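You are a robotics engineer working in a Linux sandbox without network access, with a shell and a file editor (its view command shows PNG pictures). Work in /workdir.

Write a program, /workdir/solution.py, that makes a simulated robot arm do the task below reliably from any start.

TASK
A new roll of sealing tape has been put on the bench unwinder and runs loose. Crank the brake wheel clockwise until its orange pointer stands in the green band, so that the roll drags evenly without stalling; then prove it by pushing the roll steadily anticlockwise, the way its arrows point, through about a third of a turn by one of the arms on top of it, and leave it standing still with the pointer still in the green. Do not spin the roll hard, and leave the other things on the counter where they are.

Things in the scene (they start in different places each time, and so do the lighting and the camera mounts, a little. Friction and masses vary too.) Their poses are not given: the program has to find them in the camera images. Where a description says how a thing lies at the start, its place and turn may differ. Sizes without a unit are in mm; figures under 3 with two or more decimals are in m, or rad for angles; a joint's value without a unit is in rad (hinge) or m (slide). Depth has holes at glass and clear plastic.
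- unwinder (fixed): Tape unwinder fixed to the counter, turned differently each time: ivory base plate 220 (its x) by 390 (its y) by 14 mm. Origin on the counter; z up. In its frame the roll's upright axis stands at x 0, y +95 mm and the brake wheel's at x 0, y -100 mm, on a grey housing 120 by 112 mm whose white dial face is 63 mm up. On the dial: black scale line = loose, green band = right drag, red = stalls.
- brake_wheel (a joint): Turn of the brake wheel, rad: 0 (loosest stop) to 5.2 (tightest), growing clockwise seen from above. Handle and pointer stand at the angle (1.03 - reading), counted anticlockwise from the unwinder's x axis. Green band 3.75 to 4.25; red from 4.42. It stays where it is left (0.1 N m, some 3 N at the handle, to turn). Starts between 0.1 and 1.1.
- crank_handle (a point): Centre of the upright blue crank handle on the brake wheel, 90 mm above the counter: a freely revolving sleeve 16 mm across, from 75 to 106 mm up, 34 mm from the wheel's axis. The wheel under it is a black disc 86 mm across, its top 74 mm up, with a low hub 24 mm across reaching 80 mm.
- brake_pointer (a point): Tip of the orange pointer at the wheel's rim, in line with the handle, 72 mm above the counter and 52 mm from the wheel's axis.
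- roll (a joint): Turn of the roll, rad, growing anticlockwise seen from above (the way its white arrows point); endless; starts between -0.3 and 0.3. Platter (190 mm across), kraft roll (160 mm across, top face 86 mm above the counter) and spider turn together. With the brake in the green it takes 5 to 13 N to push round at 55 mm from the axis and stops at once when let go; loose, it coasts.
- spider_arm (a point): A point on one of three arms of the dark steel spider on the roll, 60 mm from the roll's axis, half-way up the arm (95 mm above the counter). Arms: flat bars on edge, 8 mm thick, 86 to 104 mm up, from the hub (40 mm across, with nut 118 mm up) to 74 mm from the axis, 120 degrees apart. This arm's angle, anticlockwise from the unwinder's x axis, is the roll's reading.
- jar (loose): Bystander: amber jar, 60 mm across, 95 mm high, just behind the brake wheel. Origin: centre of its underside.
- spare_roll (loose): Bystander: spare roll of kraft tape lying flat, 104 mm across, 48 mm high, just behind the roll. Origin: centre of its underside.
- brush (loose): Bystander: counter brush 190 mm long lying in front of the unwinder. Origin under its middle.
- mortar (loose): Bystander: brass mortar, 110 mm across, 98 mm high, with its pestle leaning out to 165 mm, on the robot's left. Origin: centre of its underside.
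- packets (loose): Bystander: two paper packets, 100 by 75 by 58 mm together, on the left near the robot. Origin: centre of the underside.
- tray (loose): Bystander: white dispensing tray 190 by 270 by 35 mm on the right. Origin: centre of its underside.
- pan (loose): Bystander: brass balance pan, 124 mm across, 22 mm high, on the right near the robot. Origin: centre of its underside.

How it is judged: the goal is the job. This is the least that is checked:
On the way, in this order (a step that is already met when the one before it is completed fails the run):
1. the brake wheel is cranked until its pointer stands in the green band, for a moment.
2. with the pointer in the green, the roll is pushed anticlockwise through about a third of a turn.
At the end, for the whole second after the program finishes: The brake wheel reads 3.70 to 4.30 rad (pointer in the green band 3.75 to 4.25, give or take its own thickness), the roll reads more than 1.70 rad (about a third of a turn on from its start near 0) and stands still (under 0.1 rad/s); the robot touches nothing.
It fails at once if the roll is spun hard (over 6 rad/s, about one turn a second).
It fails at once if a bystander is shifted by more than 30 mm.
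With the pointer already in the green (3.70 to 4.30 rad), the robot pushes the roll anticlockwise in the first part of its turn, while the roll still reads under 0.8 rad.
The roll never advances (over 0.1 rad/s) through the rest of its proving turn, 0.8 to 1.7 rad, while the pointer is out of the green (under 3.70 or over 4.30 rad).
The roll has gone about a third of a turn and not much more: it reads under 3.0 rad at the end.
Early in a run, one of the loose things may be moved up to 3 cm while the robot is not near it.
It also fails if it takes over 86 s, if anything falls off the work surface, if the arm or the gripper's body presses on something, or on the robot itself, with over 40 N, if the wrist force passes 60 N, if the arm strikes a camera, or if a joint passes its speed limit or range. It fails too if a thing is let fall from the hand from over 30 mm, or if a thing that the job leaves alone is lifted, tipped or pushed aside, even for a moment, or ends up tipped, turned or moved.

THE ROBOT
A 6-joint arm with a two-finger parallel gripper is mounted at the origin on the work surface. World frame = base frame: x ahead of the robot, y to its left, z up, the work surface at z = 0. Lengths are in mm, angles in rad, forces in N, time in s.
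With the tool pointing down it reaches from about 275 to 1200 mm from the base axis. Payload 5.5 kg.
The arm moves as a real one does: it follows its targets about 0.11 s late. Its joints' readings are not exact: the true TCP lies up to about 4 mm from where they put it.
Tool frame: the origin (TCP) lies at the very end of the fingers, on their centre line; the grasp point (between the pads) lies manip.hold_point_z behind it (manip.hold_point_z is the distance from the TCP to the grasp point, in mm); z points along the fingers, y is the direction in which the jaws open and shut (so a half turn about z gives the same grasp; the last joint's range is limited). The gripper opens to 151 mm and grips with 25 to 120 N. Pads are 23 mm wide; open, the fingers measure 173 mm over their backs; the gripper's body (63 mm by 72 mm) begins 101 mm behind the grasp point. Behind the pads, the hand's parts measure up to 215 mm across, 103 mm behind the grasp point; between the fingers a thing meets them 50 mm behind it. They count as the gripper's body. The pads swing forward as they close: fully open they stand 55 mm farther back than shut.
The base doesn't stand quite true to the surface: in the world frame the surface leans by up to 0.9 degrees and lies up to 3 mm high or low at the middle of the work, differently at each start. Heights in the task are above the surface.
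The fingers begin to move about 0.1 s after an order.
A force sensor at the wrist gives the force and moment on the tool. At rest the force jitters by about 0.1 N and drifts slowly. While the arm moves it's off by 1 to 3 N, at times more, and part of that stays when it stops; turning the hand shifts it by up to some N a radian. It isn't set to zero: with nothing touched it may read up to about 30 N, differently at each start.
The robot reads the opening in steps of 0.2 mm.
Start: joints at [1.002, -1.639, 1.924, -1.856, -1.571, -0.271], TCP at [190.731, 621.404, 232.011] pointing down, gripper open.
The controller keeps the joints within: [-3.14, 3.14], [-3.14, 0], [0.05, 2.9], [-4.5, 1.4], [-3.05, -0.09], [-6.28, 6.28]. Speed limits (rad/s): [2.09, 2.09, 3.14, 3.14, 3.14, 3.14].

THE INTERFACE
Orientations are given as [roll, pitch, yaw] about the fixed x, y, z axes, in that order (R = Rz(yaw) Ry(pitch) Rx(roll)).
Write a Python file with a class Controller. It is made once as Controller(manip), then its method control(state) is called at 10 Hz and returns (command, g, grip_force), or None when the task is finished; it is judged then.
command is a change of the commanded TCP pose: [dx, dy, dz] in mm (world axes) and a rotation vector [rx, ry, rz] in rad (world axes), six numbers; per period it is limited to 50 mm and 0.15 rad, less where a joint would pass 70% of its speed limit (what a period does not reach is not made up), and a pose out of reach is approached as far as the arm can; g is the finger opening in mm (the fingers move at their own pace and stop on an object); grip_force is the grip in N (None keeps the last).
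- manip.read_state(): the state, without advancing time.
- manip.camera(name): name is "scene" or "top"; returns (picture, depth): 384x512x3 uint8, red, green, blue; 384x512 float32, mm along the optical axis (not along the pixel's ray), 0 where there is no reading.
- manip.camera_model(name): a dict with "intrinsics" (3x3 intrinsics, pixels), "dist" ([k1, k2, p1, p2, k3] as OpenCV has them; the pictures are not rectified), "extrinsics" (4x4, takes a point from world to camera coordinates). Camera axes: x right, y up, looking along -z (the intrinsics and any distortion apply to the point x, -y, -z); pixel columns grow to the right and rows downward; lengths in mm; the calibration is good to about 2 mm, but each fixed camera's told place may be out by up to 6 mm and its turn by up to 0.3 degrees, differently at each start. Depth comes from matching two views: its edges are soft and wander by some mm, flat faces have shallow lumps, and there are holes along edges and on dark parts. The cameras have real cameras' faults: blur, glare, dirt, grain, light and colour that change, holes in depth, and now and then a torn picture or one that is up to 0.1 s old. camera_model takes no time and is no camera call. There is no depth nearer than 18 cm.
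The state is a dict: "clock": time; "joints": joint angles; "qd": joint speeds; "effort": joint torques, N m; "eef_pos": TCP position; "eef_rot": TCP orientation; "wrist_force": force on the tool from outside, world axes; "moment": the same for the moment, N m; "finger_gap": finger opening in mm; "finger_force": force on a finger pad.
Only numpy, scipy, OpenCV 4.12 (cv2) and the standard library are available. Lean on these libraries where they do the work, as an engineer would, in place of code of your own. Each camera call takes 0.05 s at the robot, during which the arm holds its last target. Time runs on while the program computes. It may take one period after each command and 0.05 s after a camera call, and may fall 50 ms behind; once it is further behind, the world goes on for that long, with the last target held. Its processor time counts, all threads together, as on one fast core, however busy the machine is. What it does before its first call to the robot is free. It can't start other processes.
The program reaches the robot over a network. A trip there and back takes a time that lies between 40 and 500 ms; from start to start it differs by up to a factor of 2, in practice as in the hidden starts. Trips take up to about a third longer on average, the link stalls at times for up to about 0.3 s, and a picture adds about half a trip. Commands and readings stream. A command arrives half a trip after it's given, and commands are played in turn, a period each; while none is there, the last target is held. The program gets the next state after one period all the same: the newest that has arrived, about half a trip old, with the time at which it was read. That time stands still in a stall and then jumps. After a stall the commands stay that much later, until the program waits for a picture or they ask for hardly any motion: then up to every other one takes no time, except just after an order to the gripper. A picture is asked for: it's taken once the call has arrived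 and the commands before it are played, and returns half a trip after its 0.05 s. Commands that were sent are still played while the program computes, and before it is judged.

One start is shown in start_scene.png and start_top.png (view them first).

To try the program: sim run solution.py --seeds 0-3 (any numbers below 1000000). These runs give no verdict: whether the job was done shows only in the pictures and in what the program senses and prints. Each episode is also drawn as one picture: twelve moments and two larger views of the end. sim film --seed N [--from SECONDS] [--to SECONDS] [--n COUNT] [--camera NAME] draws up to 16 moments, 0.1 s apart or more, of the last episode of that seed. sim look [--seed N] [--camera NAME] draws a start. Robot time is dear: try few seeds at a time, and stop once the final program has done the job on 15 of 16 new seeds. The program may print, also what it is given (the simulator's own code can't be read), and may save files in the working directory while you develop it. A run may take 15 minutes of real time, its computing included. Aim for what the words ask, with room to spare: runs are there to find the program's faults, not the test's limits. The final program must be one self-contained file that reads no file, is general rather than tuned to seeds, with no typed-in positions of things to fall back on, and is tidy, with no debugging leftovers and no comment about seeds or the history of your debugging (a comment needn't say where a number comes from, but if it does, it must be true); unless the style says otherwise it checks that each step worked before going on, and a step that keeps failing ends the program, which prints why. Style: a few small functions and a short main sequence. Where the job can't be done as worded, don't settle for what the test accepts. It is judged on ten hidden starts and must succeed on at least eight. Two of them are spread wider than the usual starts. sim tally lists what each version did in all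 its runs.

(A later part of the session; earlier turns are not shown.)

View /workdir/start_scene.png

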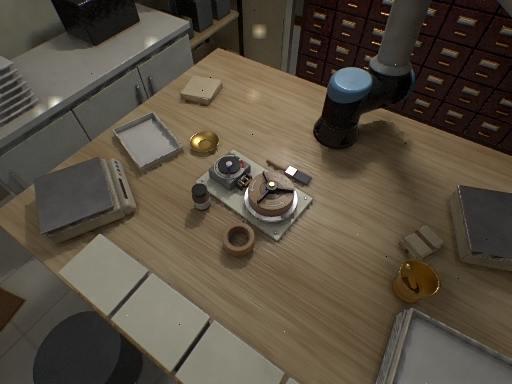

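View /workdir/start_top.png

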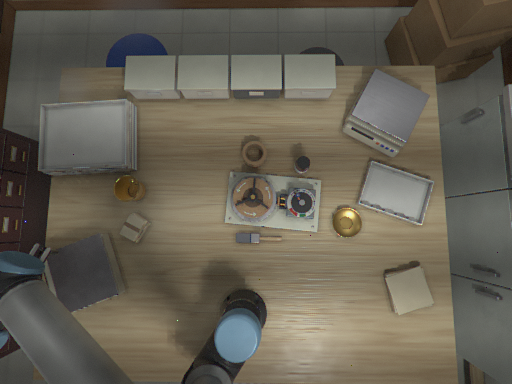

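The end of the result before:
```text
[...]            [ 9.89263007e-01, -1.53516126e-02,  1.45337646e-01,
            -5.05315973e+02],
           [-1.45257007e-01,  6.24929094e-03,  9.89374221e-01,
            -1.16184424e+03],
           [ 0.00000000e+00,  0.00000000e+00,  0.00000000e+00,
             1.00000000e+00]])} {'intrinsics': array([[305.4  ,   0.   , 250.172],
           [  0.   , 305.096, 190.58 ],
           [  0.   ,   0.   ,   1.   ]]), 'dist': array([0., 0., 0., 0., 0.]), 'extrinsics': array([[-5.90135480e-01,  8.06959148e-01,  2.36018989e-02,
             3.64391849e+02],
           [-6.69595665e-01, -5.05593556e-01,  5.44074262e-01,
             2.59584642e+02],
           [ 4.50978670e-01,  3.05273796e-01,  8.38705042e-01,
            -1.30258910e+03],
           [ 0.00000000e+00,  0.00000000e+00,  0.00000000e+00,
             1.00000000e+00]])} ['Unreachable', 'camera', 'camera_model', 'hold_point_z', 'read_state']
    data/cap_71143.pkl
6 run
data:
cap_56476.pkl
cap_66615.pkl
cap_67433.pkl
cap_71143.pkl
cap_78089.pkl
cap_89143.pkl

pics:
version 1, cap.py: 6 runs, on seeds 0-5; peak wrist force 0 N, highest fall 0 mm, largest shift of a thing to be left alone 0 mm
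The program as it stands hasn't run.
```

```bash
cd /workdir; cat > viz.py <<'E'
import numpy as np, cv2, pickle, glob, os
fs=sorted(glob.glob('data/cap_*.pkl'),key=os.path.getmtime)
D=[pickle.load(open(f,'rb')) for f in fs]
def project(m,P):
    E=m['extrinsics']; c=(P.reshape(-1,3)@E[:3,:3].T+E[:3,3])*[1,-1,-1]
    return cv2.projectPoints(c,np.zeros(3),np.zeros(3),m['intrinsics'],m['dist'])[0].reshape(P.shape[:-1]+(2,)).astype(np.float32)
def cloud(m,d):
    v,u=np.mgrid[:384,:512]; n=cv2.undistortPoints(np.stack([u,v],-1).reshape(-1,1,2).astype(float),m['intrinsics'],m['dist']).reshape(384,512,2)
    c=np.dstack([n[...,0],-n[...,1],-np.ones((384,512))])*d[...,None]
    E=m['extrinsics']; return (c-E[:3,3])@E[:3,:3]
if __name__=='__main__':
  X,Y=np.meshgrid(np.arange(830,430,-1.),np.arange(150,-400,-1.),indexing='ij')
  for k in range(2):
    rows=[]
    for d in D[3*k:3*k+3]:
        r=[]
        for c in('top','scene'):
            uv=project(d[c+'_m'],np.dstack([X,Y,X*0+80]))
            r.append(cv2.remap(d[c][0][0],uv,None,cv2.INTER_CUBIC)[...,::-1])
            if c=='top':
                z=cloud(d[c+'_m'],d[c][0][1])[...,2]
                im=cv2.applyColorMap(np.clip((z+10)*1.9,0,255).astype(np.uint8),cv2.COLORMAP_TURBO); im[d[c][0][1]==0]=0
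                r.append(cv2.remap(im,uv,None,cv2.INTER_NEAREST))
        rows.append(np.hstack(r))
    cv2.imwrite('v%d.png'%k,np.vstack(rows))
E
python3 viz.py
```

View /workdir/v0.png

View /workdir/v1.png

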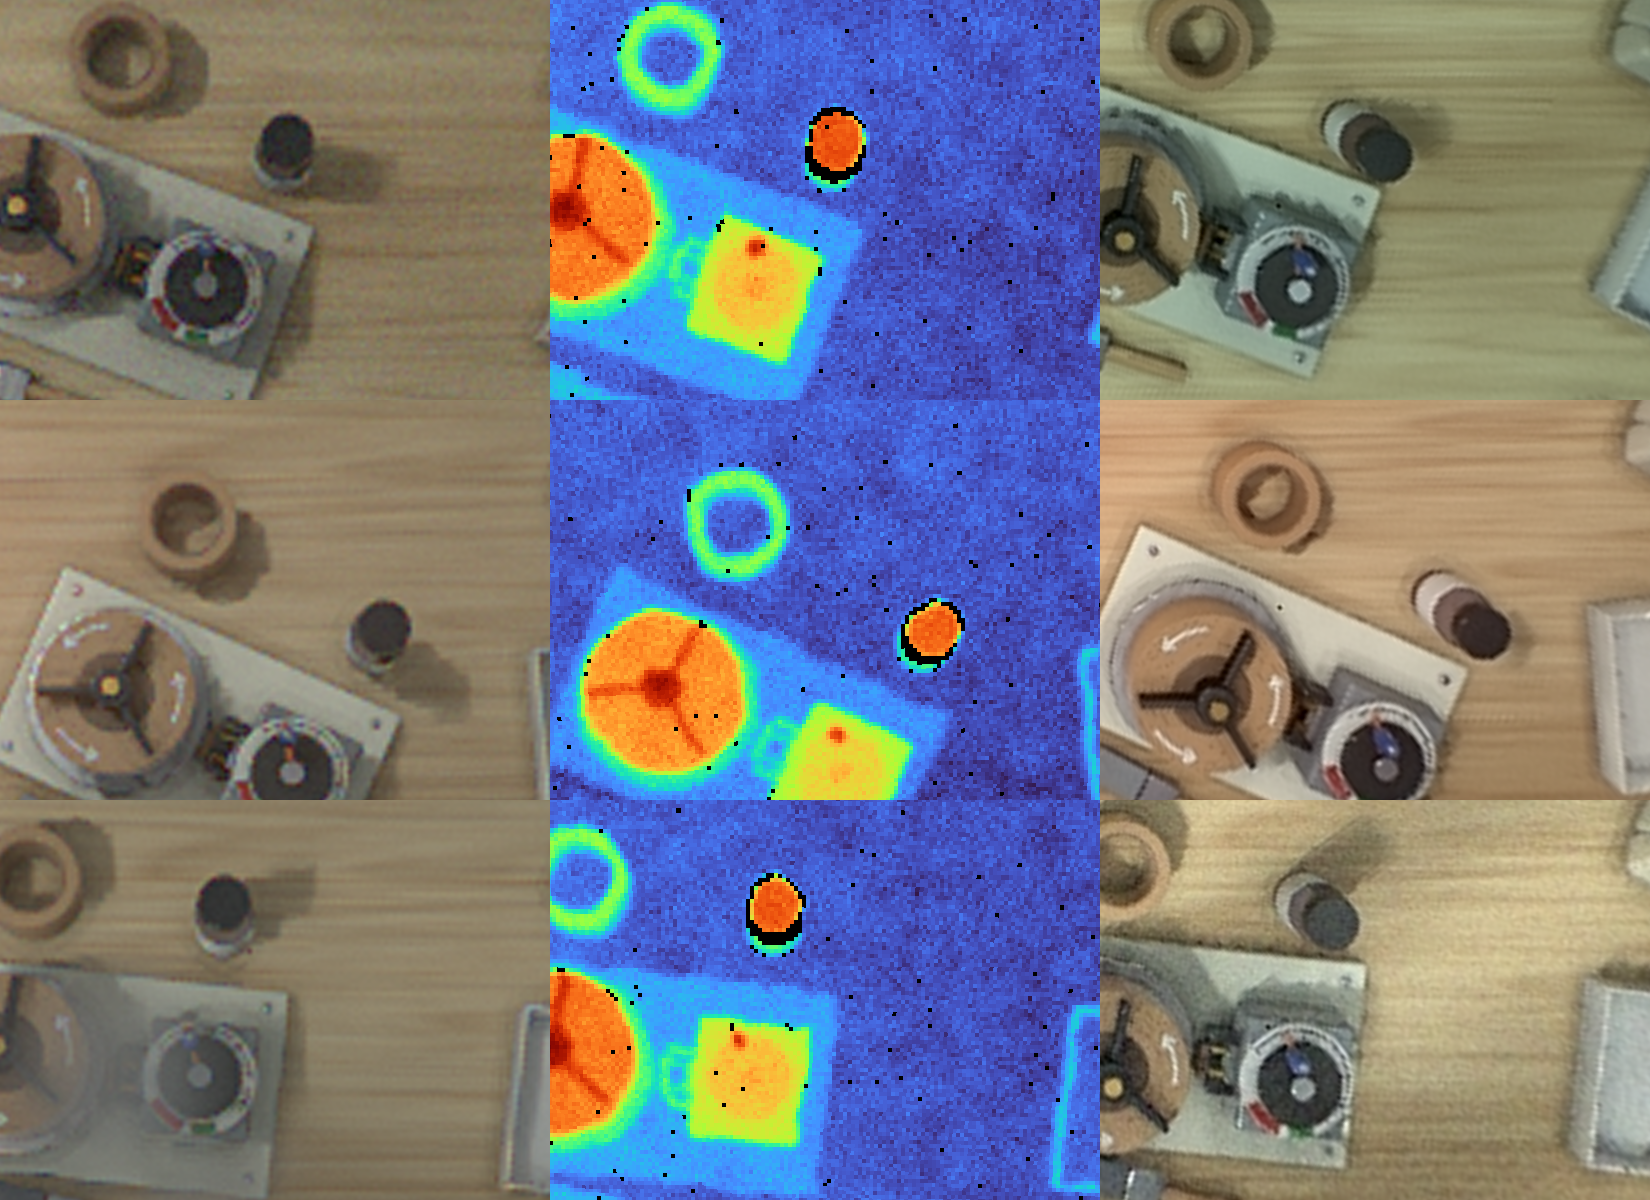

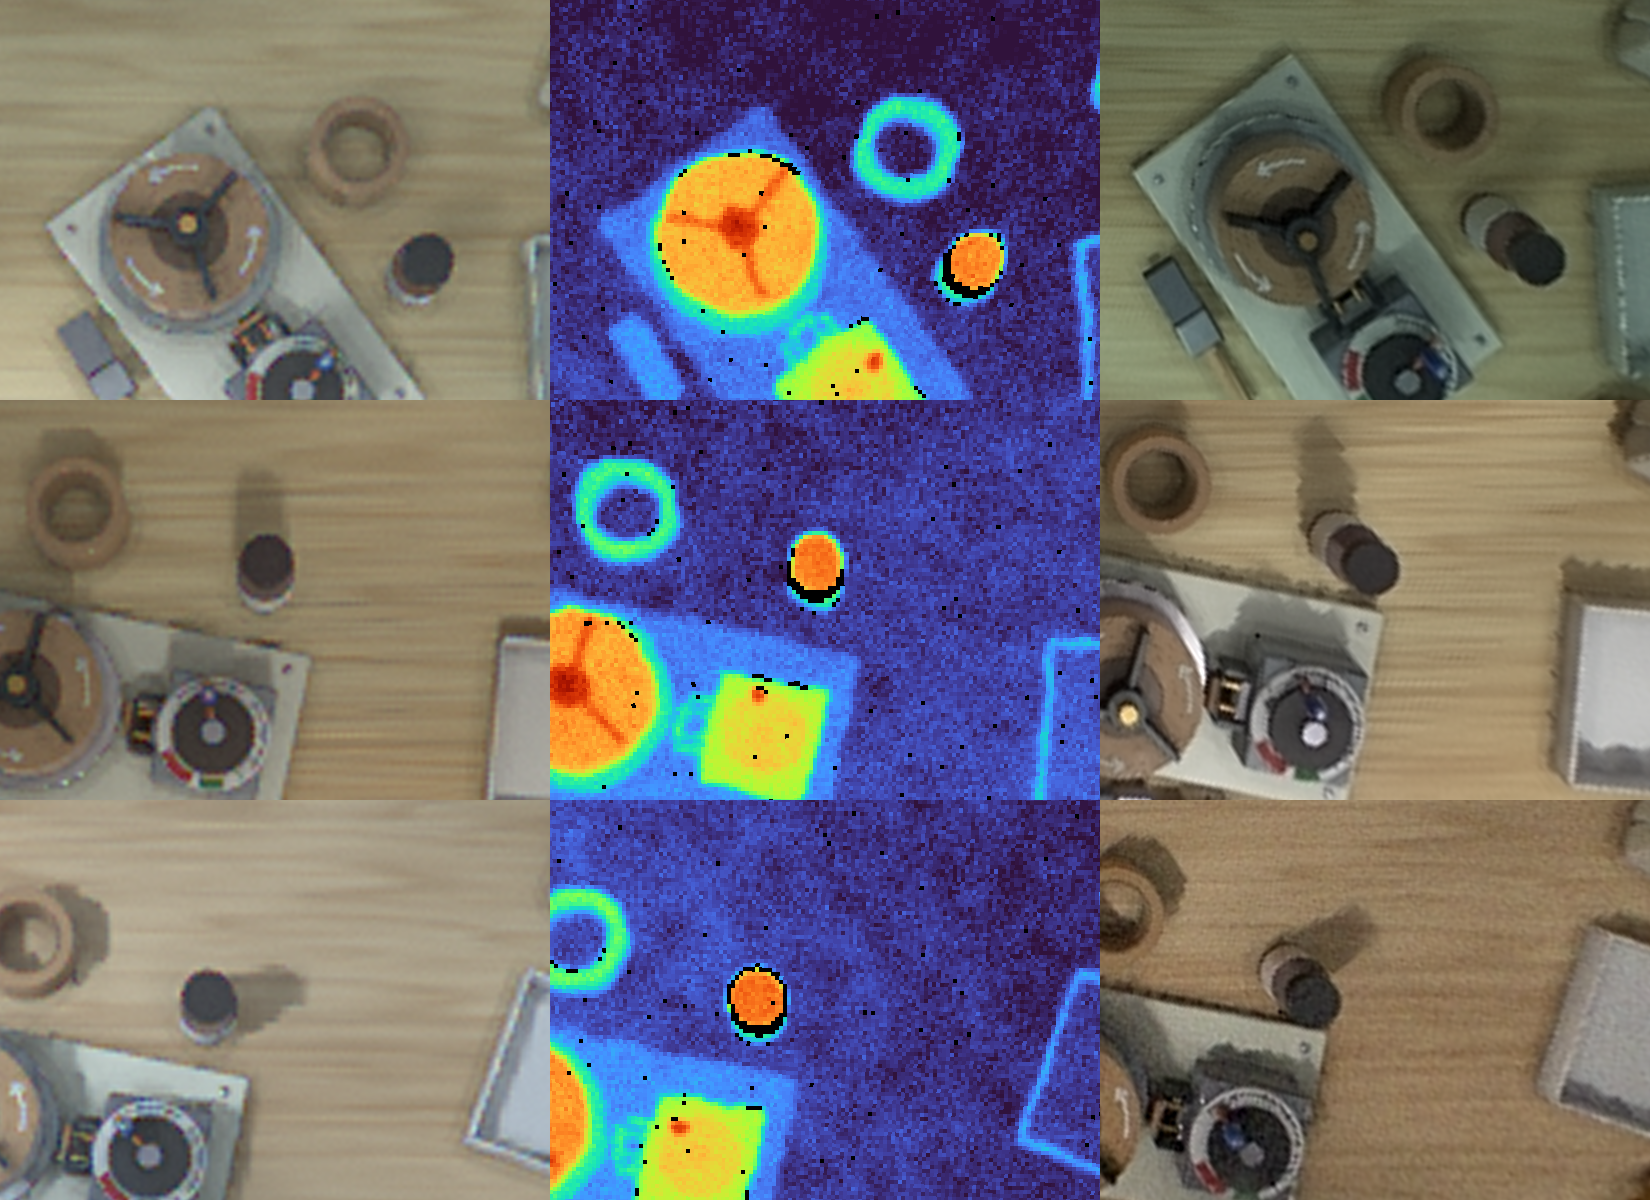

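```bash
cd /workdir; cat > per.py <<'E'
import numpy as np, cv2, time
from scipy import ndimage
from scipy.optimize import least_squares
from scipy.spatial.transform import Rotation
from viz import *
def plane(P):
    P=P[(abs(P[:,0]-550)<350)&(abs(P[:,1])<450)][::5]
    c=np.zeros(3)
    for tol in (25,12,6,4):
        A=np.c_[P[:,:2],np.ones(len(P))]; k=abs(A@c-P[:,2])<tol
        c=np.linalg.lstsq(A[k],P[k,2],rcond=None)[0]
    return c
def coarse(P,c):
    h=P[:,2]-P[:,:2]@c[:2]-c[2]
    from scipy.spatial import cKDTree
    a=P[(abs(h-86)<8)&(np.hypot(P[:,0]-550,P[:,1])<450),:2]; t=cKDTree(a)
    s=2*t.query_ball_point(a,80,return_length=True)-t.query_ball_point(a,120,return_length=True)
    r=a[s.argmax()]
    for _ in range(3): r=a[t.query_ball_point(r,95)].mean(0)
    y=np.arange(-np.pi,np.pi,.02); w=r+195*np.c_[np.sin(y),-np.cos(y)]
    s=cKDTree(P[abs(h-68)<12,:2]).query_ball_point(w,65,return_length=True); i=s.argmax()
    o=r+(w[i]-r)*95/195
    return np.r_[o,o@c[:2]+c[2],y[i]]
def sd(*q):
    q=np.array(q); return np.linalg.norm(np.maximum(q,0),axis=0)+np.minimum(q.max(0),0)
def model(L):
    x,y,z=L.T; rr=np.hypot(x,y-95); rw=np.hypot(x,y+100)
    return np.min([z,sd(abs(x)-110,abs(y)-195,z-14),sd(abs(x)-60,abs(y+100)-56,z-63),sd(rw-43,z-74),sd(rw-12,z-80),sd(rr-80,z-86),sd(rr-20,z-106)],axis=0)
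def local(P,p,c):
    R=(Rotation.from_rotvec([c[1],-c[0],0])*Rotation.from_euler('z',p[3])).as_matrix()
    return (P-p[:3])@R
def fit(P,p,c):
    L=local(P,p,c); Q=P[(abs(L[:,0])<125)&(abs(L[:,1])<210)&(L[:,2]<130)]
    r=least_squares(lambda p:model(local(Q,p,c)),p,loss='cauchy',f_scale=2,x_scale=[1,1,1,.01])
    return r.x,np.mean(abs(r.fun)<4)
def pts(d,cam,idx):
    dep=np.array([d[cam][i][1] for i in idx]); dep=np.median(dep,0)
    return cloud(d[cam+'_m'],dep)[dep>0]
if __name__=='__main__':
  np.set_printoptions(precision=3,suppress=True,linewidth=150)
  rows=[]
  for d in D:
    P=pts(d,'top',[0]); p0=coarse(P,plane(P)); print('coarse',p0); row=[]
    for cam in('top','scene'):
        for idx in ([0],[1],[2,3,4]):
            P=pts(d,cam,idx); c=plane(P); t=time.time(); p,q=fit(P,p0,c); print(cam,p,round(q,2),c[:2]*57.3,round(time.time()-t,2))
        R=(Rotation.from_rotvec([c[1],-c[0],0])*Rotation.from_euler('z',p[3])).as_matrix()
        for cy,z,rads in((-100,74,(43,)),(95,118,(9,))):
            X,Y=np.meshgrid(np.arange(65,-65,-.5),np.arange(65,-65,-.5)+cy,indexing='ij')
            im=cv2.remap(np.mean([f[0] for f in d[cam]],0).astype(np.uint8),project(d[cam+'_m'],np.dstack([X,Y,X*0+z])@R.T+p[:3]),None,cv2.INTER_CUBIC)[...,::-1].copy()
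            for r in rads: cv2.circle(im,(130,130),2*r,(0,255,0),1)
            cv2.circle(im,(130,130),1,(0,0,255),1)
            row.append(im)
    rows.append(np.vstack(row))
  cv2.imwrite('v0.png',np.hstack(rows))
E
python3 per.py
```

View /workdir/v0.png

```text
coarse [575.752  36.254   4.904  -0.362]
top [580.793  41.578   4.828  -0.353] 0.75 [0.311 0.587] 0.05
top [581.668  41.64    4.894  -0.353] 0.75 [0.273 0.605] 0.04
top [581.084  41.371   4.758  -0.352] 0.8 [0.308 0.591] 0.05
scene [571.767  45.32   -3.384  -0.363] 0.75 [0.155 0.86 ] 0.05
scene [571.54   44.938  -3.075  -0.361] 0.75 [0.118 0.892] 0.05
scene [571.967  45.064  -3.243  -0.361] 0.8 [0.128 0.887] 0.05
coarse [497.876 -52.339   0.434  -0.402]
top [500.899 -47.651   0.41   -0.415] 0.74 [0.791 0.05 ] 0.04
top [501.302 -46.932   0.631  -0.414] 0.75 [0.79  0.025] 0.04
top [500.823 -47.467   0.469  -0.412] 0.79 [0.778 0.043] 0.04
scene [500.088 -46.025  -5.024  -0.42 ] 0.74 [0.89  0.129] 0.04
scene [500.144 -46.364  -4.93   -0.416] 0.74 [0.886 0.12 ] 0.04
scene [499.804 -46.331  -4.991  -0.417] 0.79 [0.908 0.136] 0.03
coarse [562.121  47.155   5.346  -0.102]
top [565.534  53.777   5.563  -0.109] 0.75 [-0.027  0.518] 0.06
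top [564.935  53.755   5.629  -0.103] 0.75 [-0.057  0.522] 0.04
top [565.353  53.4     5.439  -0.102] 0.8 [-0.077  0.531] 0.04
scene [555.778  52.308  10.89   -0.105] 0.75 [-0.29   0.665] 0.06
scene [555.713  52.918  11.     -0.105] 0.74 [-0.263  0.667] 0.06
scene [555.647  52.626  10.9    -0.108] 0.8 [-0.264  0.68 ] 0.05
coarse [518.906 -93.563  -3.944  -0.942]
top [522.214 -92.323  -3.786  -0.942] 0.74 [-0.825  0.209] 0.04
top [521.44  -92.997  -3.786  -0.939] 0.75 [-0.83   0.187] 0.03
top [522.078 -92.468  -3.933  -0.944] 0.8 [-0.824  0.188] 0.05
scene [ 526.544 -102.547   -6.151   -0.937] 0.74 [-0.704  0.092] 0.06
scene [ 526.254 -101.633   -5.86    -0.945] 0.74 [-0.693  0.102] 0.05
scene [ 526.167 -101.938   -5.871   -0.943] 0.79 [-0.662  0.086] 0.06
coarse [515.958  31.845  -1.167  -0.222]
top [519.098  36.24   -1.312  -0.207] 0.74 [-0.617 -0.207] 0.04
top [519.485  37.087  -1.238  -0.207] 0.74 [-0.617 -0.195] 0.04
top [519.308  37.011  -1.368  -0.202] 0.78 [-0.625 -0.195] 0.07
scene [518.771  37.165   5.071  -0.205] 0.74 [-0.697 -0.112] 0.06
scene [518.562  37.746   4.783  -0.207] 0.75 [-0.689 -0.12 ] 0.06
scene [518.385  37.818   4.72   -0.205] 0.8 [-0.679 -0.098] 0.05
coarse [490.683  96.496   1.165  -0.222]
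top [495.056 102.524   1.323  -0.198] 0.76 [-0.115  0.768] 0.06
top [495.38  103.272   1.193  -0.194] 0.76 [-0.093  0.773] 0.05
top [495.218 102.665   1.274  -0.192] 0.81 [-0.092  0.772] 0.04
scene [495.99  100.378   5.142  -0.195] 0.75 [-0.204  0.62 ] 0.05
scene [496.155  99.971   5.048  -0.193] 0.74 [-0.243  0.6  ] 0.04
scene [496.236  99.855   4.868  -0.195] 0.79 [-0.185  0.64 ] 0.04
```

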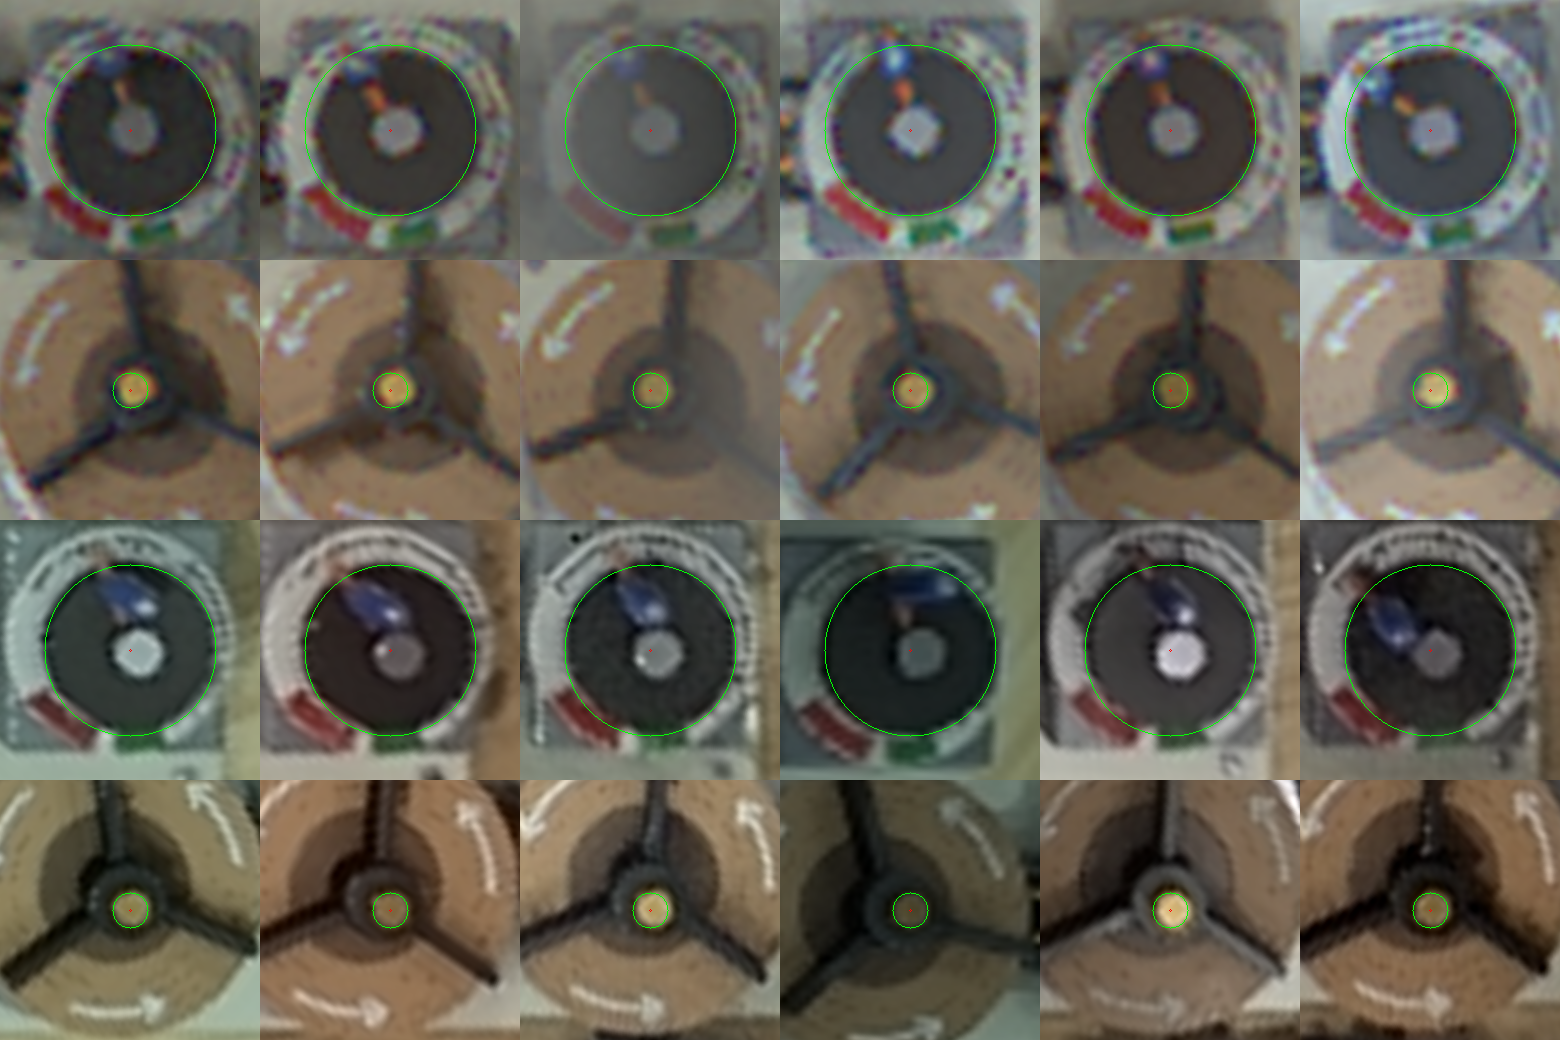

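```bash
cd /workdir; cat > base.py <<'E'
"""Set the unwinder's brake to the green band, then prove it by pushing the roll round."""
import cv2
import numpy as np
from scipy.optimize import least_squares
from scipy.spatial import cKDTree
from scipy.spatial.transform import Rotation

PERIOD = 0.1
ROLL_AXIS = np.array([0.0, 95.0])
WHEEL_AXIS = np.array([0.0, -100.0])

def cloud(manip, name, frames):
    depth = np.median([manip.camera(name)[1] for _ in range(frames)], axis=0)
    model = manip.camera_model(name)
    rows, cols = np.nonzero(depth)
    rays = cv2.undistortPoints(np.c_[cols, rows].astype(float)[:, None], model["intrinsics"], model["dist"])[:, 0]
    points = np.c_[rays, np.ones(len(rays))] * [1, -1, -1] * depth[rows, cols, None]
    return (points - model["extrinsics"][:3, 3]) @ model["extrinsics"][:3, :3]
E
sed -n '/^def plane/,/^def pts/p' per.py | head -n -1 >> base.py
cat base.py - > exp1.py <<'E'
import pickle
np.set_printoptions(precision=2,suppress=True,linewidth=150)
class Controller:
    def __init__(s,m): s.m=m; s.gen=s.main(); s.g=0.
    def control(s,st): s.st=st; return next(s.gen,None)
    def step(s,p,yaw):
        c=np.r_[p-s.p,0,0,yaw-s.yaw]; s.p=np.array(p,float); s.yaw=yaw
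        return c,s.g,25
    def wait(s,t):
        for _ in range(round(t*10)): yield s.step(s.p,s.yaw)
    def move(s,p,yaw,v=250):
        p0,y0=s.p,s.yaw; n=int(max(np.linalg.norm(p-p0)/v,abs(yaw-y0)/.9)*10)+3
        for u in (1-np.cos(np.linspace(0,np.pi,n+1)[1:]))/2: yield s.step(p0+(p-p0)*u,y0+(yaw-y0)*u)
    def touch(s,d,v,maxd):
        yield from s.wait(1); f0=s.st['wrist_force'].copy(); p0=s.p; log=[]
        for i in range(int(maxd/v*10)):
            yield s.step(s.p+d*v/10,s.yaw)
            log.append(np.r_[s.st['clock'],(s.p-p0)@d,(s.st['eef_pos']-p0)@d,s.st['wrist_force']-f0,s.st['finger_gap'],s.st['finger_force']])
            if -(s.st['wrist_force']-f0)@d>3: break
        for i in range(8):
            yield s.step(s.p,s.yaw)
            log.append(np.r_[s.st['clock'],(s.p-p0)@d,(s.st['eef_pos']-p0)@d,s.st['wrist_force']-f0,s.st['finger_gap'],s.st['finger_force']])
        log=np.array(log);print(log[:-16:6]);print(log[-16:])
        yield from s.move(p0,s.yaw)
    def main(s):
        m=s.m; s.p=s.st['eef_pos'].copy(); s.yaw=s.st['eef_rot'][2]
        P=cloud(m,'top',1); c=plane(P); pt,_=fit(P,coarse(P,c),c)
        P=cloud(m,'scene',1); cs=plane(P); ps,_=fit(P,pt,cs)
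        p=(pt+ps)/2; print(pt,ps)
        R=(Rotation.from_rotvec([c[1],-c[0],0])*Rotation.from_euler('z',p[3])).as_matrix()
        W=lambda *l: R@l+p[:3]
        d=dict(pt=pt,ps=ps,c=c,cs=cs,shots=[],scene_m=m.camera_model('scene'),top_m=m.camera_model('top'))
        for yaw,g in((2.15,0),(.58,0),(.58,30)):
            s.g=g
            yield from s.move(W(0,-100,160),yaw); yield from s.wait(1)
            d['shots'].append((s.st,[m.camera('scene') for _ in range(3)],m.camera('top'))); print(s.p,s.st['eef_pos'],s.st['finger_gap'],s.st['clock'])
        pickle.dump(d,open('data/e1_%d.pkl'%p[0],'wb'))
        s.g=0
        yield from s.move(W(-25,-100,130),p[3]); yield from s.move(W(-30,-100,86),p[3],80)
        print('z: nominal 12'); yield from s.touch(np.array([0,0,-1.]),2,25)
        yield from s.move(W(-90,-100,90),p[3]);yield from s.move(W(-90,-100,48),p[3],80)
        print('x: nominal 18.5'); yield from s.touch(R[:,0],3,35)
        yield from s.move(W(-90,-185,48),p[3]);yield from s.move(W(0,-185,48),p[3]+np.pi/2)
        print('y: nominal 17.5'); yield from s.touch(R[:,1],3,35)
E
sim run exp1.py --seeds 0-1
```

```text
seed 0: ran (46.33 s, 0.21 s of it while the program computed)
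  peaks (forces smoothed over 0.04 s; joint_speed as a share of its limit): {'wrist_N': 35.72, 'joint_speed': 0.39}
  printed:
    [565.53  53.78   5.56  -0.11] [555.27  52.44  11.03  -0.11]
    [549.66 -47.74 167.4 ] [549.67 -47.69 167.43] 0.0 5.1583
    [549.66 -47.74 167.4 ] [549.65 -47.69 167.4 ] 0.0 9.7333
    [549.66 -47.74 167.4 ] [549.67 -47.71 167.43] 30.114 12.6083
    z: nominal 12
    [[17.07  0.2  -0.04 -0.41  0.15 -0.38  0.    0.  ]
     [17.69  1.4   0.69 -0.35 -0.25 -0.6  -0.    0.  ]
     [18.27  2.6   1.84 -0.3  -0.16 -0.42 -0.    0.  ]
     [18.89  3.8   2.92  0.05 -0.18 -0.14  0.    0.  ]
     [19.48  5.    4.15 -0.18 -0.07 -0.71  0.    0.  ]
     [20.07  6.2   5.33  0.02  0.05 -0.14  0.    0.  ]
     [20.69  7.4   6.53  0.3  -0.18 -0.06  0.    0.  ]
     [21.27  8.6   7.73 -0.02  0.06 -0.07  0.    0.  ]
     [21.88  9.8   8.93 -0.09 -0.02  0.1   0.    0.  ]
     [22.48 11.   10.11 -0.12 -0.15 -0.1   0.    0.  ]
     [23.07 12.2  11.39 -0.37 -0.24 -0.12 -0.    0.  ]
     [23.69 13.4  12.61 -0.42 -0.38 -0.16 -0.    0.  ]
     [24.06 14.6  13.33 -0.17 -0.2  -0.52 -0.    0.  ]
     [24.84 15.8  15.01  0.1   0.08 -0.02  0.    0.  ]]
    [[ 25.17  16.4   15.61  -0.17  -0.08  -0.44   0.     0.  ]
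     [ 25.26  16.6   15.86  -0.23  -0.11  -0.4   -0.     0.  ]
     [ 25.36  16.8   16.02  -0.13  -0.04  -0.42  -0.     0.  ]
     [ 25.48  17.    16.27  -0.18  -0.01  -0.18   0.     0.  ]
     [ 25.57  17.2   16.48  -0.15  -0.15  -0.13   0.     0.  ]
     [ 25.68  17.4   16.67  -0.28   0.    -0.34  -0.     0.  ]
     [ 25.77  17.6   16.88  -0.1    0.03   0.01  -0.     0.  ]
     [ 25.88  17.8   17.    -1.98   0.67   3.82   0.     1.96]
     [ 25.98  17.8   17.05  -4.69   1.4    8.29   0.     4.13]
     [ 26.06  17.8   17.15  -6.77   2.07  12.59   0.     6.13]
     [ 26.18  17.8   17.26  -9.87   3.33  18.07   0.     9.05]
     [ 26.29  17.8   17.25 -10.53   3.48  18.74   0.     9.5 ]
     [ 26.34  17.8   17.26 -10.62   3.3   18.88   0.     9.5 ]
     [ 26.46  17.8   17.24 -10.73   3.54  19.1    0.     9.49]
     [ 26.57  17.8   17.21 -10.51   3.39  18.93   0.     9.49]
     [ 26.66  17.8   17.25 -10.59   3.55  19.18   0.     9.48]]
    x: nominal 18.5
    [[29.37  0.3  -0.01 -0.03 -0.02  0.01  0.    0.  ]
     [29.98  2.1   0.85 -0.02  0.36 -0.02  0.    0.  ]
     [30.57  3.9   2.48  0.   -0.3  -0.1   0.    0.  ]
     [31.18  5.7   4.25  0.07 -0.01 -0.11 -0.    0.  ]
     [31.77  7.5   6.06  0.04  0.01 -0.18  0.    0.  ]
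     [32.39  9.3   7.92 -0.05  0.03  0.05 -0.    0.  ]
     [32.97 11.1   9.65 -0.3  -0.37 -0.1   0.    0.  ]
     [33.58 12.9  11.44  0.11  0.07 -0.21  0.    0.  ]
     [34.18 14.7  13.31 -0.18 -0.06 -0.19  0.    0.  ]
     [34.77 16.5  15.04 -0.01 -0.04 -0.08 -0.    0.  ]]
    [[ 34.86  16.8   15.31  -0.02   0.06   0.06  -0.     0.  ]
     [ 34.99  17.1   15.73   0.1   -0.16  -0.37   0.     0.  ]
     [ 35.07  17.4   15.98  -0.02  -0.21  -0.24   0.     0.  ]
     [ 35.18  17.7   16.32  -0.16  -0.06  -0.21   0.     0.  ]
     [ 35.29  18.    16.62  -0.31  -0.17  -0.16   0.     0.  ]
     [ 35.36  18.3   16.83  -0.11  -0.27  -0.09   0.     0.  ]
     [ 35.48  18.6   17.17  -1.61  -0.03   0.58   0.     0.74]
     [ 35.58  18.9   17.22  -5.8    0.38   5.5    0.     2.92]
     [ 35.69  18.9   17.33 -10.35   1.08   9.99   0.     5.24]
     [ 35.77  18.9   17.41 -14.     1.8   13.51   0.     7.05]
     [ 35.87  18.9   17.48 -18.08   2.35  17.72   0.     9.07]
     [ 35.99  18.9   17.57 -23.68   3.08  23.58   0.    11.82]
     [ 36.07  18.9   17.61 -24.68   3.39  24.88   0.    12.51]
     [ 36.17  18.9   17.6  -25.04   3.23  25.48   0.    12.63]
     [ 36.27  18.9   17.58 -25.02   3.35  25.42   0.    12.63]
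     [ 36.39  18.9   17.59 -24.94   3.18  25.24   0.    12.63]]
    y: nominal 17.5
    [[40.38  0.3   0.02  0.03 -0.31 -0.16  0.    0.  ]
     [40.96  2.1   0.92  0.14 -0.37  0.03  0.    0.  ]
     [41.57  3.9   2.78  0.31 -0.38 -0.13 -0.    0.  ]
     [42.18  5.7   4.61  0.3  -0.53 -0.3   0.    0.  ]
     [42.76  7.5   6.29  0.24 -0.55 -0.38  0.    0.  ]]
    [[ 42.98   8.1    6.99   0.4   -0.46  -0.06  -0.     0.  ]
     [ 43.08   8.4    7.31   0.15  -0.56  -0.17   0.     0.  ]
     [ 43.17   8.7    7.57   0.56  -0.63  -0.22   0.     0.  ]
     [ 43.27   9.     7.84   0.15  -0.4   -0.26  -0.     0.  ]
     [ 43.38   9.3    8.19   0.15  -0.44  -0.35  -0.     0.  ]
     [ 43.48   9.6    8.5    0.13  -0.32  -0.06   0.     0.  ]
     [ 43.59   9.9    8.7   -0.28  -2.18  -0.87  -0.     0.99]
     [ 43.68  10.2    8.82  -0.73  -4.11  -1.17  -0.     1.91]
     [ 43.77  10.2    8.94  -0.69  -6.08  -1.77  -0.     2.8 ]
     [ 43.88  10.2    9.07  -0.77  -8.52  -2.72  -0.     3.98]
     [ 43.88  10.2    9.07  -0.77  -8.52  -2.72  -0.     3.98]
     [ 44.06  10.2    9.19  -1.07 -11.75  -4.05  -0.     5.66]
     [ 44.18  10.2    9.19  -1.18 -12.01  -4.23  -0.     5.75]
     [ 44.29  10.2    9.19  -1.12 -11.95  -3.98  -0.     5.75]
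     [ 44.38  10.2    9.17  -1.1  -12.06  -4.3   -0.     5.75]
     [ 44.48  10.2    9.21  -1.15 -11.92  -4.15  -0.     5.75]]
seed 1: ran (45.71 s, 0.17 s of it while the program computed)
  peaks (forces smoothed over 0.04 s; joint_speed as a share of its limit): {'wrist_N': 29.49, 'joint_speed': 0.49}
  printed:
    [522.21 -92.32  -3.79  -0.94] [ 526.4  -102.42   -5.79   -0.94]
    [ 445.75 -156.78  156.14] [ 445.74 -156.79  156.13] 0.0 5.45
    [ 445.75 -156.78  156.14] [ 445.75 -156.77  156.14] 0.0 10.3417
    [ 445.75 -156.78  156.14] [ 445.72 -156.76  156.13] 30.114 13.4917
    z: nominal 12
    [[19.18  0.2  -0.03  0.05 -0.02 -0.02  0.    0.  ]
     [19.77  1.4   0.5   0.04 -0.27 -0.35  0.    0.  ]
     [20.33  2.6   1.65 -0.1  -0.06 -0.28  0.    0.  ]
     [20.99  3.8   2.94  0.13 -0.22 -0.28  0.    0.  ]
     [21.59  5.    4.13  0.2  -0.07  0.1   0.    0.  ]
     [22.18  6.2   5.33  0.01 -0.   -0.15  0.    0.  ]
     [22.79  7.4   6.55  0.15  0.05  0.18  0.    0.  ]]
    [[22.86  7.6   6.7   0.17  0.23  0.37  0.    0.  ]
     [22.99  7.8   6.94  0.14  0.15  0.14 -0.    0.  ]
     [23.08  8.    7.1   0.1   0.37  0.07  0.    0.  ]
     [23.19  8.2   7.33  0.06  0.17  0.11  0.    0.  ]
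     [23.29  8.4   7.55  0.19  0.07  0.25  0.    0.  ]
     [23.38  8.6   7.7  -0.01 -0.08  0.23  0.    0.  ]
     [23.49  8.8   7.95  0.12 -0.09  0.47  0.    0.16]
     [23.58  9.    8.07 -1.76  1.51  4.05  0.    2.  ]
     [23.68  9.    8.17 -3.72  3.04  8.43  0.    4.22]
     [23.76  9.    8.21 -5.19  4.12 12.14  0.    5.95]
     [23.84  9.    8.27 -6.64  5.43 15.66  0.    7.8 ]
     [23.93  9.    8.34 -8.18  7.31 19.58  0.    9.86]
     [24.08  9.    8.36 -9.11  8.54 22.07  0.   11.05]
     [24.18  9.    8.37 -9.2   8.39 22.37  0.   11.05]
     [24.27  9.    8.37 -9.28  8.47 22.27  0.   11.04]
     [24.38  9.    8.4  -9.25  8.58 21.91  0.   11.04]]
    x: nominal 18.5
    [[27.08  0.3   0.04  0.11 -0.23 -0.17  0.    0.  ]
     [27.68  2.1   0.78  0.14 -0.14 -0.07  0.    0.  ]
     [28.27  3.9   2.54  0.11  0.1  -0.04  0.    0.  ]
     [28.88  5.7   4.43  0.04  0.03 -0.18 -0.    0.  ]
     [29.48  7.5   6.22 -0.06  0.35 -0.15  0.    0.  ]
     [30.05  9.3   7.9  -0.25  0.05  0.02  0.    0.  ]
     [30.68 11.1   9.78  0.16  0.66 -0.2   0.    0.  ]
     [31.28 12.9  11.62 -0.06  0.04 -0.06  0.    0.  ]
     [31.88 14.7  13.4  -0.42  0.11 -0.21  0.    0.  ]
     [32.48 16.5  15.21 -0.3   0.33 -0.13  0.    0.  ]
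     [33.08 18.3  16.98 -0.36  0.12  0.04  0.    0.  ]
     [33.69 20.1  18.85 -0.15  0.26 -0.18  0.    0.  ]]
    [[ 34.18  21.6   20.3    0.06   0.16  -0.1   -0.     0.  ]
     [ 34.29  21.9   20.63  -0.1    0.06   0.07  -0.     0.  ]
     [ 34.38  22.2   20.87  -0.22  -0.24  -0.06   0.     0.  ]
     [ 34.48  22.5   21.2   -0.09  -0.01   0.02   0.     0.  ]
     [ 34.58  22.8   21.49  -0.14   0.05   0.27   0.     0.  ]
     [ 34.67  23.1   21.81  -0.3   -0.     0.12  -0.     0.  ]
     [ 34.78  23.4   22.1   -0.96   1.     0.57   0.     0.62]
     [ 34.88  23.7   22.14  -3.72   4.05   5.02   0.     2.64]
     [ 34.99  23.7   22.25  -6.44   6.96   8.93   0.     4.75]
     [ 35.08  23.7   22.32  -8.81   9.82  12.25   0.     6.57]
     [ 35.13  23.7   22.34 -10.29  11.41  14.12   0.     7.57]
     [ 35.29  23.7   22.42 -13.98  15.62  19.26   0.    10.33]
     [ 35.37  23.7   22.43 -14.29  15.99  20.34   0.    10.65]
     [ 35.48  23.7   22.42 -14.5   16.09  20.36   0.    10.71]
     [ 35.58  23.7   22.45 -14.49  16.    20.36   0.    10.7 ]
     [ 35.69  23.7   22.43 -14.58  16.1   20.27   0.    10.7 ]]
    y: nominal 17.5
    [[39.69  0.3  -0.    0.14 -0.4  -0.21 -0.    0.  ]
     [40.28  2.1   0.79 -0.16 -0.08 -0.09 -0.    0.  ]
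     [40.88  3.9   2.61 -0.27 -0.18  0.12  0.    0.  ]
     [41.48  5.7   4.35 -0.31 -0.55  0.24  0.    0.  ]
     [42.08  7.5   6.15 -0.3  -0.37  0.21 -0.    0.  ]]
    [[ 42.29   8.1    6.83  -0.21  -0.58   0.12   0.     0.  ]
     [ 42.39   8.4    7.14  -0.16  -0.44  -0.01   0.     0.  ]
     [ 42.48   8.7    7.4   -0.28  -0.33  -0.1   -0.     0.  ]
     [ 42.58   9.     7.69  -0.22  -0.31   0.03   0.     0.  ]
     [ 42.68   9.3    7.99  -0.17  -0.32  -0.27  -0.     0.  ]
     [ 42.78   9.6    8.28  -0.04  -0.9   -0.57   0.     0.  ]
     [ 42.88   9.9    8.58  -0.62  -0.89  -0.61   0.     0.22]
     [ 42.98  10.2    8.76  -2.51  -1.96  -0.22  -0.     1.38]
     [ 43.09  10.2    8.9   -4.67  -3.41   0.16  -0.     2.64]
     [ 43.19  10.2    9.03  -6.61  -4.71   0.29  -0.     3.81]
     [ 43.29  10.2    9.13  -8.6   -5.85   0.49  -0.     4.97]
     [ 43.38  10.2    9.22 -10.15  -7.17   0.77  -0.     5.91]
     [ 43.48  10.2    9.28 -10.27  -7.47   0.94  -0.     6.15]
     [ 43.56  10.2    9.27 -10.55  -7.31   0.85  -0.     6.18]
     [ 43.69  10.2    9.25 -10.54  -7.44   0.73  -0.     6.18]
     [ 43.77  10.2    9.28 -10.52  -7.25   0.72  -0.     6.18]]
seed 0 drawn, picture: /workdir/pics/film_8_0.png
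seed 1 drawn, picture: /workdir/pics/film_8_1.png
2 run
```

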